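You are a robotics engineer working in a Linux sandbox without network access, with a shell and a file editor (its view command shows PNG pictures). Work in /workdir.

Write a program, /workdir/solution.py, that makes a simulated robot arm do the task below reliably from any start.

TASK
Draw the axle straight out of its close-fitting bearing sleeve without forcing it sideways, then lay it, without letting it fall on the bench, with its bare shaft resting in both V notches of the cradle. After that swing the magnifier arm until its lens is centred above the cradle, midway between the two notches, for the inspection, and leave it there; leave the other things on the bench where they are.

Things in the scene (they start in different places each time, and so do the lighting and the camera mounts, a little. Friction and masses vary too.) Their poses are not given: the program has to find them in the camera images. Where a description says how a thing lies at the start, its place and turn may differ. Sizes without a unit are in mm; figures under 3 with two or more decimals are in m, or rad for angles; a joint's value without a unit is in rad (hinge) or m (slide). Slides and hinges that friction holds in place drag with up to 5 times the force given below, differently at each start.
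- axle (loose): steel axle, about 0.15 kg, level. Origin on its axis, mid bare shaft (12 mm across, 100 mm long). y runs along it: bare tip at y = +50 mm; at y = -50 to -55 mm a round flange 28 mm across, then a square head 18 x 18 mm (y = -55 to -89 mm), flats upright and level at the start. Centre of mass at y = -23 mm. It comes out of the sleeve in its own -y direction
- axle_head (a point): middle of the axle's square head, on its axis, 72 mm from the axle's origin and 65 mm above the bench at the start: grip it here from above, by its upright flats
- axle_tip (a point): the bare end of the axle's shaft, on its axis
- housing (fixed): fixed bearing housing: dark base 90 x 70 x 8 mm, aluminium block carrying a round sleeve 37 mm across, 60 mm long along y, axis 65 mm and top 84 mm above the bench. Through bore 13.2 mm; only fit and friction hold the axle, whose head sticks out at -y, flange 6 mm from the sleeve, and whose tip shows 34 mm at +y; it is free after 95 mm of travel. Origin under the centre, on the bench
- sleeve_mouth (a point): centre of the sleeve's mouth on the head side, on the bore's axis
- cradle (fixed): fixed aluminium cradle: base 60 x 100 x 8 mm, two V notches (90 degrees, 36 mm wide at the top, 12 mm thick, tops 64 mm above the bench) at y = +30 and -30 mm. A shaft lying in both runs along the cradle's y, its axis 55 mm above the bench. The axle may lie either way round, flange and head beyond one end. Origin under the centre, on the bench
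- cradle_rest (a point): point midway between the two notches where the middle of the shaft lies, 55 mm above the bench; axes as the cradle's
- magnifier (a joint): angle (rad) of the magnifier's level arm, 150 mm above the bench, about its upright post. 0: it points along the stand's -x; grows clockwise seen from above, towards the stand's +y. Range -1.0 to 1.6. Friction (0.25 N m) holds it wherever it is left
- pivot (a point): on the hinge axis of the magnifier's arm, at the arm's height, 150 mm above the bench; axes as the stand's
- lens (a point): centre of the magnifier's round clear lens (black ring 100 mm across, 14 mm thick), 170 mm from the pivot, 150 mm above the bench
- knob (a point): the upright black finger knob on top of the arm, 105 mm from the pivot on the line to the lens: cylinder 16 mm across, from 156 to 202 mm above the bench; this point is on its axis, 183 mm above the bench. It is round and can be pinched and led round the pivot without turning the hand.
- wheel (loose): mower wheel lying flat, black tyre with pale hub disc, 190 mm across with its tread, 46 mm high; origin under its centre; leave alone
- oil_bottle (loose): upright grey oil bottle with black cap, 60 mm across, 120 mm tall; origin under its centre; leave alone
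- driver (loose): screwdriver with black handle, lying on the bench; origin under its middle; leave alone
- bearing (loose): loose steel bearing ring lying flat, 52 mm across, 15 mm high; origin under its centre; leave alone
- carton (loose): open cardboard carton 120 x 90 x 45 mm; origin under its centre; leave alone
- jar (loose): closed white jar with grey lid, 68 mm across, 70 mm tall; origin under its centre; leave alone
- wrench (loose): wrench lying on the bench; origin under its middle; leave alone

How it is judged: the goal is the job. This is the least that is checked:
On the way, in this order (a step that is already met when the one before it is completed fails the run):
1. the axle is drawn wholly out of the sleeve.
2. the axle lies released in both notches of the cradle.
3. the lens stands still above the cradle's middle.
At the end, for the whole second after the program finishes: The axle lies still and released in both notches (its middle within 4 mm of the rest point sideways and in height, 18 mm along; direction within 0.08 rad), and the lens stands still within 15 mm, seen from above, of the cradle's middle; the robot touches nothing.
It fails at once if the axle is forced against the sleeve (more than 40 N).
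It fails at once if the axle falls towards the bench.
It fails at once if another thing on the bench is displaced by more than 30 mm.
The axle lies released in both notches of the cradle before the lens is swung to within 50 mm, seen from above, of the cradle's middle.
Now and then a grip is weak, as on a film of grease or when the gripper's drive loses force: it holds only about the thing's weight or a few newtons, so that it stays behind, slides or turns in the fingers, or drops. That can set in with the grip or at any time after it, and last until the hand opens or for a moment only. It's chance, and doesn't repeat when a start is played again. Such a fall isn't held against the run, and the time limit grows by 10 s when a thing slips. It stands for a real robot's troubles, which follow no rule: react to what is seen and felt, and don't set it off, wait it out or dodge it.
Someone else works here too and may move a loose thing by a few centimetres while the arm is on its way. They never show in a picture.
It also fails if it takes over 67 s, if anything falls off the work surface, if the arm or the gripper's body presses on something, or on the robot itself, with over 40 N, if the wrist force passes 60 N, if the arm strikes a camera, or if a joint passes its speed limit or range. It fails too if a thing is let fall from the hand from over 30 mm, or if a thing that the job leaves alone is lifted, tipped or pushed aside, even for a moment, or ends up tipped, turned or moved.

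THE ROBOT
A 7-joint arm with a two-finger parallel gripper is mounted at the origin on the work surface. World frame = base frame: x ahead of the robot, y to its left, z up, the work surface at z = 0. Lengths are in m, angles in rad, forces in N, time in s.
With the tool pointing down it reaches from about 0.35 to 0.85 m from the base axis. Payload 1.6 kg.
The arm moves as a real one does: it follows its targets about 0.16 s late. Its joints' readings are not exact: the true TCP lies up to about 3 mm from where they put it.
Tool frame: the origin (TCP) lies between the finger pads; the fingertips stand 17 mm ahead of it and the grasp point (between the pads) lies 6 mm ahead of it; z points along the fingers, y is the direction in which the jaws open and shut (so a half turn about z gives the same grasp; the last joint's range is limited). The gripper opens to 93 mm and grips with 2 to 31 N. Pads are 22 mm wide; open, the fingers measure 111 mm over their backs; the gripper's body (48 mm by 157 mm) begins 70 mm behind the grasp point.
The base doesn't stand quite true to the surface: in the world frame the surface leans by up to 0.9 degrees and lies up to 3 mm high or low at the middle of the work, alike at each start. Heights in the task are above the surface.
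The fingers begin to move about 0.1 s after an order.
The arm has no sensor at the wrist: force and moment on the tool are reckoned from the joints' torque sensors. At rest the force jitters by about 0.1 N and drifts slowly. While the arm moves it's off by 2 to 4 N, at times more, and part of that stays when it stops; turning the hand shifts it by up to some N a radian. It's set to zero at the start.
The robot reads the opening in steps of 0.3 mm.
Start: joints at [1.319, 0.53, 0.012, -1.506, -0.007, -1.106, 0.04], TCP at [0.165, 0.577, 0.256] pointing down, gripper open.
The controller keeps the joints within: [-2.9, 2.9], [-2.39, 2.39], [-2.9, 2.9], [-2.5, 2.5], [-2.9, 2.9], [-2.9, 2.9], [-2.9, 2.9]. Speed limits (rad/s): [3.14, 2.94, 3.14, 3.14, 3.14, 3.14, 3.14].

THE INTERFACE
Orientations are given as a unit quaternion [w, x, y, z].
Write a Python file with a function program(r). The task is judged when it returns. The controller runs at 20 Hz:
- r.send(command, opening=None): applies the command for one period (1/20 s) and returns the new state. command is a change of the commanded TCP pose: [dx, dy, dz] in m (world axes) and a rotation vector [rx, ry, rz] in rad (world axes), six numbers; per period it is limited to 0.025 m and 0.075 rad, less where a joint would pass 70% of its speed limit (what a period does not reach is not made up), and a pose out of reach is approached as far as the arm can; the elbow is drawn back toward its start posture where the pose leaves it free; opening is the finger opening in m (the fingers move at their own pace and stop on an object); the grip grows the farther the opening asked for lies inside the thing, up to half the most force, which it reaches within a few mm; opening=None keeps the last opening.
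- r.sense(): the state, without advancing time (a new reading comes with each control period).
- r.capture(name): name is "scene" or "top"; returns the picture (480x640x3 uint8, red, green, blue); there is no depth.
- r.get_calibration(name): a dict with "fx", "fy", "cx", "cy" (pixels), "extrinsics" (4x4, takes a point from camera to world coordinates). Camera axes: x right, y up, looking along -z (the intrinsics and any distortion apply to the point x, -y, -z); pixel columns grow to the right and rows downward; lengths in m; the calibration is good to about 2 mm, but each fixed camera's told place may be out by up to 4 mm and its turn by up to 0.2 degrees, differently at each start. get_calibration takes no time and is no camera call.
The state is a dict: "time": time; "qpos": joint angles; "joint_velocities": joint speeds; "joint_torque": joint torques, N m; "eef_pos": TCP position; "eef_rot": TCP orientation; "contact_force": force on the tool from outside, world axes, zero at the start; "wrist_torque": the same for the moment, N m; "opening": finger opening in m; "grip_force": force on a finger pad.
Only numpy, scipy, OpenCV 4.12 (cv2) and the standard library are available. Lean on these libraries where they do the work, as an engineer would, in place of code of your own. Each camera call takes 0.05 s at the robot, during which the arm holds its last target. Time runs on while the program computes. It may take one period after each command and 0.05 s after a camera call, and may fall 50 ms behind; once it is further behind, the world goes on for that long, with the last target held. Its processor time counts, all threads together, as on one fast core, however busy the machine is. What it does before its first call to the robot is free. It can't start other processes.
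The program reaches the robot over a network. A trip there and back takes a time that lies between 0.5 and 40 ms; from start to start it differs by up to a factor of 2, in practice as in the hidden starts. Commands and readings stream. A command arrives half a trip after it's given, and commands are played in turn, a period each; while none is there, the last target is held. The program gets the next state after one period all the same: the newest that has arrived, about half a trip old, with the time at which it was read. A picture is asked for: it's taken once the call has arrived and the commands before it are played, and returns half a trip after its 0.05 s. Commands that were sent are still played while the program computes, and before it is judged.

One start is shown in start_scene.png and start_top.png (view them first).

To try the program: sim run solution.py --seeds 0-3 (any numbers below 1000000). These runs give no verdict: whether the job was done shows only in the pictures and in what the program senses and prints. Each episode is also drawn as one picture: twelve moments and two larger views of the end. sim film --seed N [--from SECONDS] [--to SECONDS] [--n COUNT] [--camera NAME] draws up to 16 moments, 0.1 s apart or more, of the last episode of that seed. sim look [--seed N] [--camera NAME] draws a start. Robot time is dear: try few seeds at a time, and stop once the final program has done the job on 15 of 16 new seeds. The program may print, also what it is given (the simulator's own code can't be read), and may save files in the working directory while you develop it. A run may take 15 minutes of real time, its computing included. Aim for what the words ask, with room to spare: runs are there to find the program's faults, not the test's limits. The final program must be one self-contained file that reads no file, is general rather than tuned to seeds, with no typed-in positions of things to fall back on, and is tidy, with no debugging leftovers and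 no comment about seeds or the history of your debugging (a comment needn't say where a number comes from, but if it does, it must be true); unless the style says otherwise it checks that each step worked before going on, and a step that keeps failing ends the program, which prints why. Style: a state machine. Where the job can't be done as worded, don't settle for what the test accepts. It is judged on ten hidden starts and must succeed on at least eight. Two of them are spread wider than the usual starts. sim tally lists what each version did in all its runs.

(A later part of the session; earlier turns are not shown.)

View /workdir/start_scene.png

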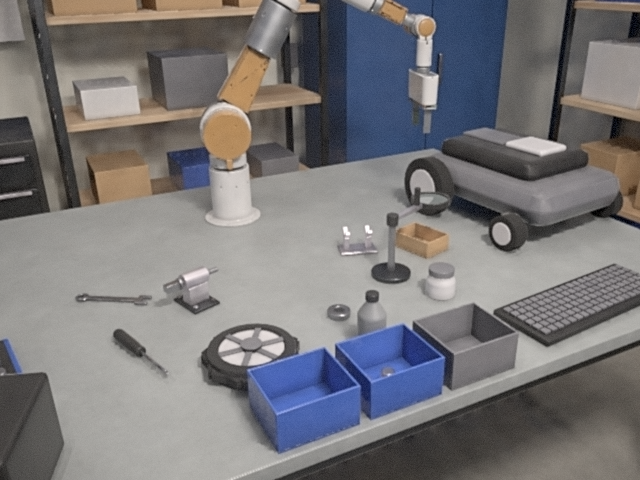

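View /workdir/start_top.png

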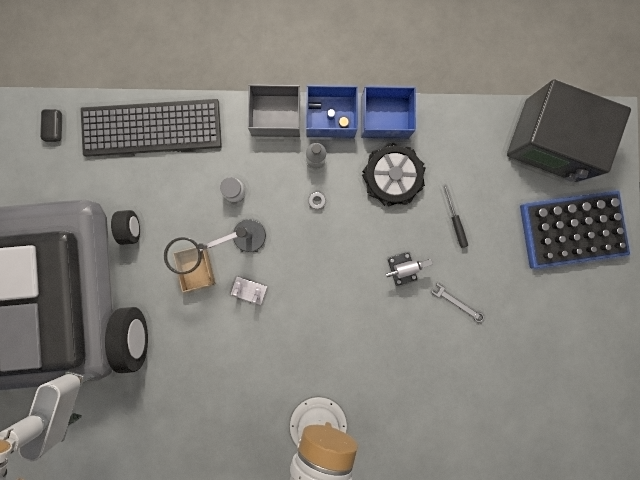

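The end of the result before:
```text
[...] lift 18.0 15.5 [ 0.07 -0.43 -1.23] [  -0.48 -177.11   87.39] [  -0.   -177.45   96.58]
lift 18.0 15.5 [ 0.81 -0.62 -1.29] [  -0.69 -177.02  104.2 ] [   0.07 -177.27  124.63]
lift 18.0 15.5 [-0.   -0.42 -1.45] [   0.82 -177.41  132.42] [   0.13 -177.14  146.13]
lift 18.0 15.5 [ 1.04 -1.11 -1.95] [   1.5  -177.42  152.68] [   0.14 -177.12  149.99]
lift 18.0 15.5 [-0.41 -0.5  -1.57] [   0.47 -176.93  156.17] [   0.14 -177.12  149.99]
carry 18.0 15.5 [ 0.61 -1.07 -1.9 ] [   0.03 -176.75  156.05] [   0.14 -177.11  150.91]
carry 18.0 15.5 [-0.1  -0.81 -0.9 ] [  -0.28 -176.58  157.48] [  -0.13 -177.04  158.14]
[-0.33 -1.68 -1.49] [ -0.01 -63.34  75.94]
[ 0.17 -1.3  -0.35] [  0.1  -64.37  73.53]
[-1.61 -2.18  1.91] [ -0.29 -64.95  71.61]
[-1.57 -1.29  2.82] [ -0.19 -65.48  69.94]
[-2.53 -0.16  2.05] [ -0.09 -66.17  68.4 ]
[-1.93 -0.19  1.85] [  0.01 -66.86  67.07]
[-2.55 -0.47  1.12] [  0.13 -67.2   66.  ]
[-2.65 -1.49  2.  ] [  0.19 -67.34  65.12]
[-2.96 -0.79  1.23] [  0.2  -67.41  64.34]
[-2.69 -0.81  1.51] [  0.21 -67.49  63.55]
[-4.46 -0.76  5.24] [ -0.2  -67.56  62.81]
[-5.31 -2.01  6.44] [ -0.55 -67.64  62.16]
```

```bash
cd /workdir; cat > inj.sh <<'E'
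# inj.sh seed tag start count opening
cat dev.py > inj_$1.py; cat >> inj_$1.py <<F
_n=[0]
def HOOK(R,o):
    if R.tag=='$2':
        _n[0]+=1
        if $3<=_n[0]<$3+$4: return $5
        if _n[0]==$3+$4: return 0.0
    return o
F
sim run inj_$1.py --seeds $1 | grep -v find_fixture
E
bash inj.sh 8 lift 12 5 0.0185; bash inj.sh 14 carry 25 8 0.03; bash inj.sh 46 draw_halfway 15 10 0.021
```

```text
seed 8: ran (54.27 s, 3.11 s of it while the program computed)
  peaks (forces smoothed over 0.04 s; joint_speed as a share of its limit): {'wrist_N': 14.4, 'joint_speed': 0.48}
  printed:
          find_cradle 0.35 [436.   75.4   2.5] yaw -0.107 pitch 0.006 
    survey t 1.3 F 0.0 op 93.2 g 0.0 
    grip_axle t 8.2 F 4.6 op 18.3 g 15.4 [-4.1 -0.8 -0. ]
          find_axle_in_sleeve 0.37 [520.8 -81.7  66.8] yaw 0.193 pitch 0.005 [  0.1 -65.6  -1.3]
    draw_halfway t 11.2 F 5.1 op 18.0 g 15.3 
    draw_clear t 13.7 F 5.1 op 18.0 g 15.4 
    15.1 s: the axle was lost on lifting
    lift t 15.1 F 4.0 op 0.6 g 0.0 
          find_axle_in_cradle 0.03 [435.   77.2  56.5] yaw -0.107 pitch 0.006 [-1.  2. -1.]
          find_axle_in_sleeve 0.11 [ 525.8 -107.3   66.7] yaw 0.193 pitch 0.005 [-217.8  735.6  179.5]
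          find_loose_axle 0.43 [ 532.6 -141.7   14.5] yaw 0.192 pitch -0.015 
    19.6 s: the axle does not lie in the notches
    locate_axle t 21.0 F 3.5 op 40.0 g 0.0 
    grip_axle t 28.4 F 4.1 op 18.6 g 15.5 [-4.1 -0.8 -0. ]
          find_axle_in_hand 0.51 [ 532.5 -142.9  143.2] yaw 0.191 pitch -0.098 [ -0.  -69.9   0.9]
    lift t 30.3 F 5.4 op 18.6 g 15.5 
          find_axle_in_hand 0.25 [436.8  79.3 161.2] yaw -0.107 pitch -0.018 [ -0.  -73.1   1.9]
    carry t 32.2 F 4.4 op 18.6 g 15.5 
    lay t 35.0 F 6.8 op 18.0 g 15.5 
          find_axle_in_cradle 0.27 [435.1  78.2  56.5] yaw -0.107 pitch 0.006 [-1.  3. -1.]
          find_axle_in_sleeve 0.03 [515.1 -52.3  67. ] yaw 0.193 pitch 0.005 [-215.3  675.5  180.5]
          find_loose_axle 0.25 [438.   68.1  56.4] yaw 0.144 pitch -0.175 
    locate_axle t 39.8 F 7.8 op 40.0 g 0.0 
    pinch_knob t 46.3 F 14.4 op 15.7 g 15.5 
    swing t 49.2 F 16.2 op 15.7 g 15.5 
          find_lens 0.57 [604.2  85.4   3.1] yaw 1.655 pitch -0.004 
    check_lens t 52.9 F 14.5 op 40.0 g 0.0 miss -4.2
    Done: the axle lies in the cradle and the lens stands above it.
    log 3073 qmax [1.3 0.8 0.4 2.1 0.2 1.1 2.2]
seed 8 drawn, picture: /workdir/pics/film_12_8.png
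1 run
seed 14: stopped at 27.47 s: the force at the wrist passed 60 N (27.47 s, 2.35 s of it while the program computed)
  peaks (forces smoothed over 0.04 s; joint_speed as a share of its limit): {'wrist_N': 96.64, 'joint_speed': 0.56}
  printed:
          find_cradle 0.41 [408.7 273.6   3.5] yaw -0.068 pitch 0.006 
    survey t 1.7 F 0.0 op 93.2 g 0.0 
    grip_axle t 9.0 F 3.3 op 18.0 g 15.5 [0.1 0.  0. ]
          find_axle_in_sleeve 0.30 [ 443.2 -252.3   65.6] yaw 0.256 pitch 0.005 [  0.1 -69.6  -1.3]
    draw_halfway t 12.0 F 3.5 op 18.0 g 15.5 
    draw_clear t 14.5 F 3.6 op 18.0 g 15.5 
          find_axle_in_hand 0.42 [ 458.1 -309.6  150.2] yaw 0.256 pitch 0.033 [  0.  -71.9   2. ]
    lift t 16.0 F 3.8 op 18.0 g 15.5 
    19.4 s: the axle was lost on the way
    carry t 19.4 F 4.0 op 0.6 g 0.0 
          find_axle_in_cradle 0.00 [407.9 250.3  59.4] yaw -0.068 pitch 0.006 [  1. -23.   1.]
          find_axle_in_sleeve 0.02 [ 436.7 -227.1   65.7] yaw 0.256 pitch 0.005 [-54.1 834.6 180.2]
          find_loose_axle 0.31 [ 385.4 -140.1    8. ] yaw 0.174 pitch -0.175 
    22.5 s: the axle does not lie in the notches
    locate_axle t 23.9 F 2.6 op 40.0 g 0.0 
seed 14 drawn, picture: /workdir/pics/film_13_14.png
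1 run
seed 46: stopped at 67.00 s: out of time (67.0 s, 4.48 s of it while the program computed)
  peaks (forces smoothed over 0.04 s; joint_speed as a share of its limit): {'wrist_N': 7.18, 'joint_speed': 0.52}
  printed:
          find_cradle 0.45 [428.4 110.2   2.6] yaw 0.248 pitch 0.005 
    survey t 1.6 F 0.0 op 93.2 g 0.0 
    grip_axle t 8.7 F 2.8 op 18.0 g 5.5 [-4.9 -0.5 -0. ]
    8.9 s: the grip did not hold for the pull
    draw_halfway t 8.9 F 1.9 op 18.0 g 5.5 
          find_axle_in_cradle 0.03 [429.9 107.2  56.6] yaw 0.248 pitch 0.005 [ 1. -3. -1.]
          find_axle_in_sleeve 0.34 [ 455.6 -160.8   66.2] yaw 0.096 pitch 0.005 [-212.1  754.9  178.8]
          find_loose_axle 0.13 [582.9 368.1  13.7] yaw 3.019 pitch 0.492 
    locate_axle t 14.7 F 3.2 op 40.0 g 0.0 
    grip_axle t 21.9 F 3.0 op 18.0 g 15.5 [-4.9 -0.5 -0. ]
    22.8 s: the grip did not hold for the pull
    draw_halfway t 22.8 F 2.7 op 20.9 g 0.0 
          find_axle_in_cradle 0.02 [429.9 107.2  56.6] yaw 0.248 pitch 0.005 [ 1. -3. -1.]
          find_axle_in_sleeve 0.25 [ 456.3 -168.8   66.1] yaw 0.096 pitch 0.005 [-212.3  763.6  178.9]
          find_loose_axle 0.13 [577.7 370.   17.7] yaw 2.902 pitch 0.533 
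    locate_axle t 28.6 F 3.3 op 40.0 g 0.0 
    grip_axle t 35.8 F 3.0 op 18.0 g 15.5 [-4.8 -0.5 -0. ]
    36.2 s: the grip did not hold for the pull
    draw_halfway t 36.2 F 2.6 op 18.0 g 15.5 
          find_axle_in_cradle 0.03 [429.9 107.2  56.6] yaw 0.248 pitch 0.005 [ 1. -3. -1.]
          find_axle_in_sleeve 0.28 [ 456.3 -168.8   66.1] yaw 0.096 pitch 0.005 [-212.5  764.2  178.9]
          find_loose_axle 0.12 [576.7 369.   11.7] yaw 2.923 pitch 0.453 
    locate_axle t 41.9 F 3.3 op 40.0 g 0.0 
    grip_axle t 49.1 F 3.0 op 18.0 g 15.5 [-4.8 -0.5 -0. ]
          find_axle_in_sleeve 0.41 [ 461.4 -221.5   65.8] yaw 0.096 pitch 0.005 [  0.1 -67.6  -1.4]
    draw_halfway t 51.8 F 2.1 op 18.0 g 15.5 
    draw_clear t 54.2 F 3.4 op 18.0 g 15.5 
          find_axle_in_hand 0.54 [ 466.8 -279.4  152.5] yaw 0.096 pitch 0.007 [  0. -71.  -2.]
    lift t 55.7 F 3.4 op 18.0 g 15.5 
          find_axle_in_hand 0.63 [427.2 111.7 154.4] yaw 0.247 pitch 0.006 [  0. -72.  -1.]
    carry t 58.0 F 3.7 op 18.0 g 15.5 
    lay t 60.7 F 7.5 op 18.0 g 15.5 
          find_axle_in_cradle 0.29 [426.3 113.5  56.7] yaw 0.248 pitch 0.005 [-1.  4. -1.]
    locate_axle t 64.3 F 7.7 op 40.0 g 0.0 
seed 46 drawn, picture: /workdir/pics/film_14_46.png
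1 run
```

```bash
cd /workdir; sim film --seed 14 --from 26.6 --to 27.5 --n 4 --camera scene; ls data
```

View /workdir/pics/film_13_14.png

```text
picture: /workdir/pics/part_0_14.png
e1.pkl
r1043.pkl
r2714.pkl
r3073.pkl
r7226.pkl
s0.pkl
s1.pkl
s14.pkl
s2.pkl
s46.pkl
s5.pkl
```

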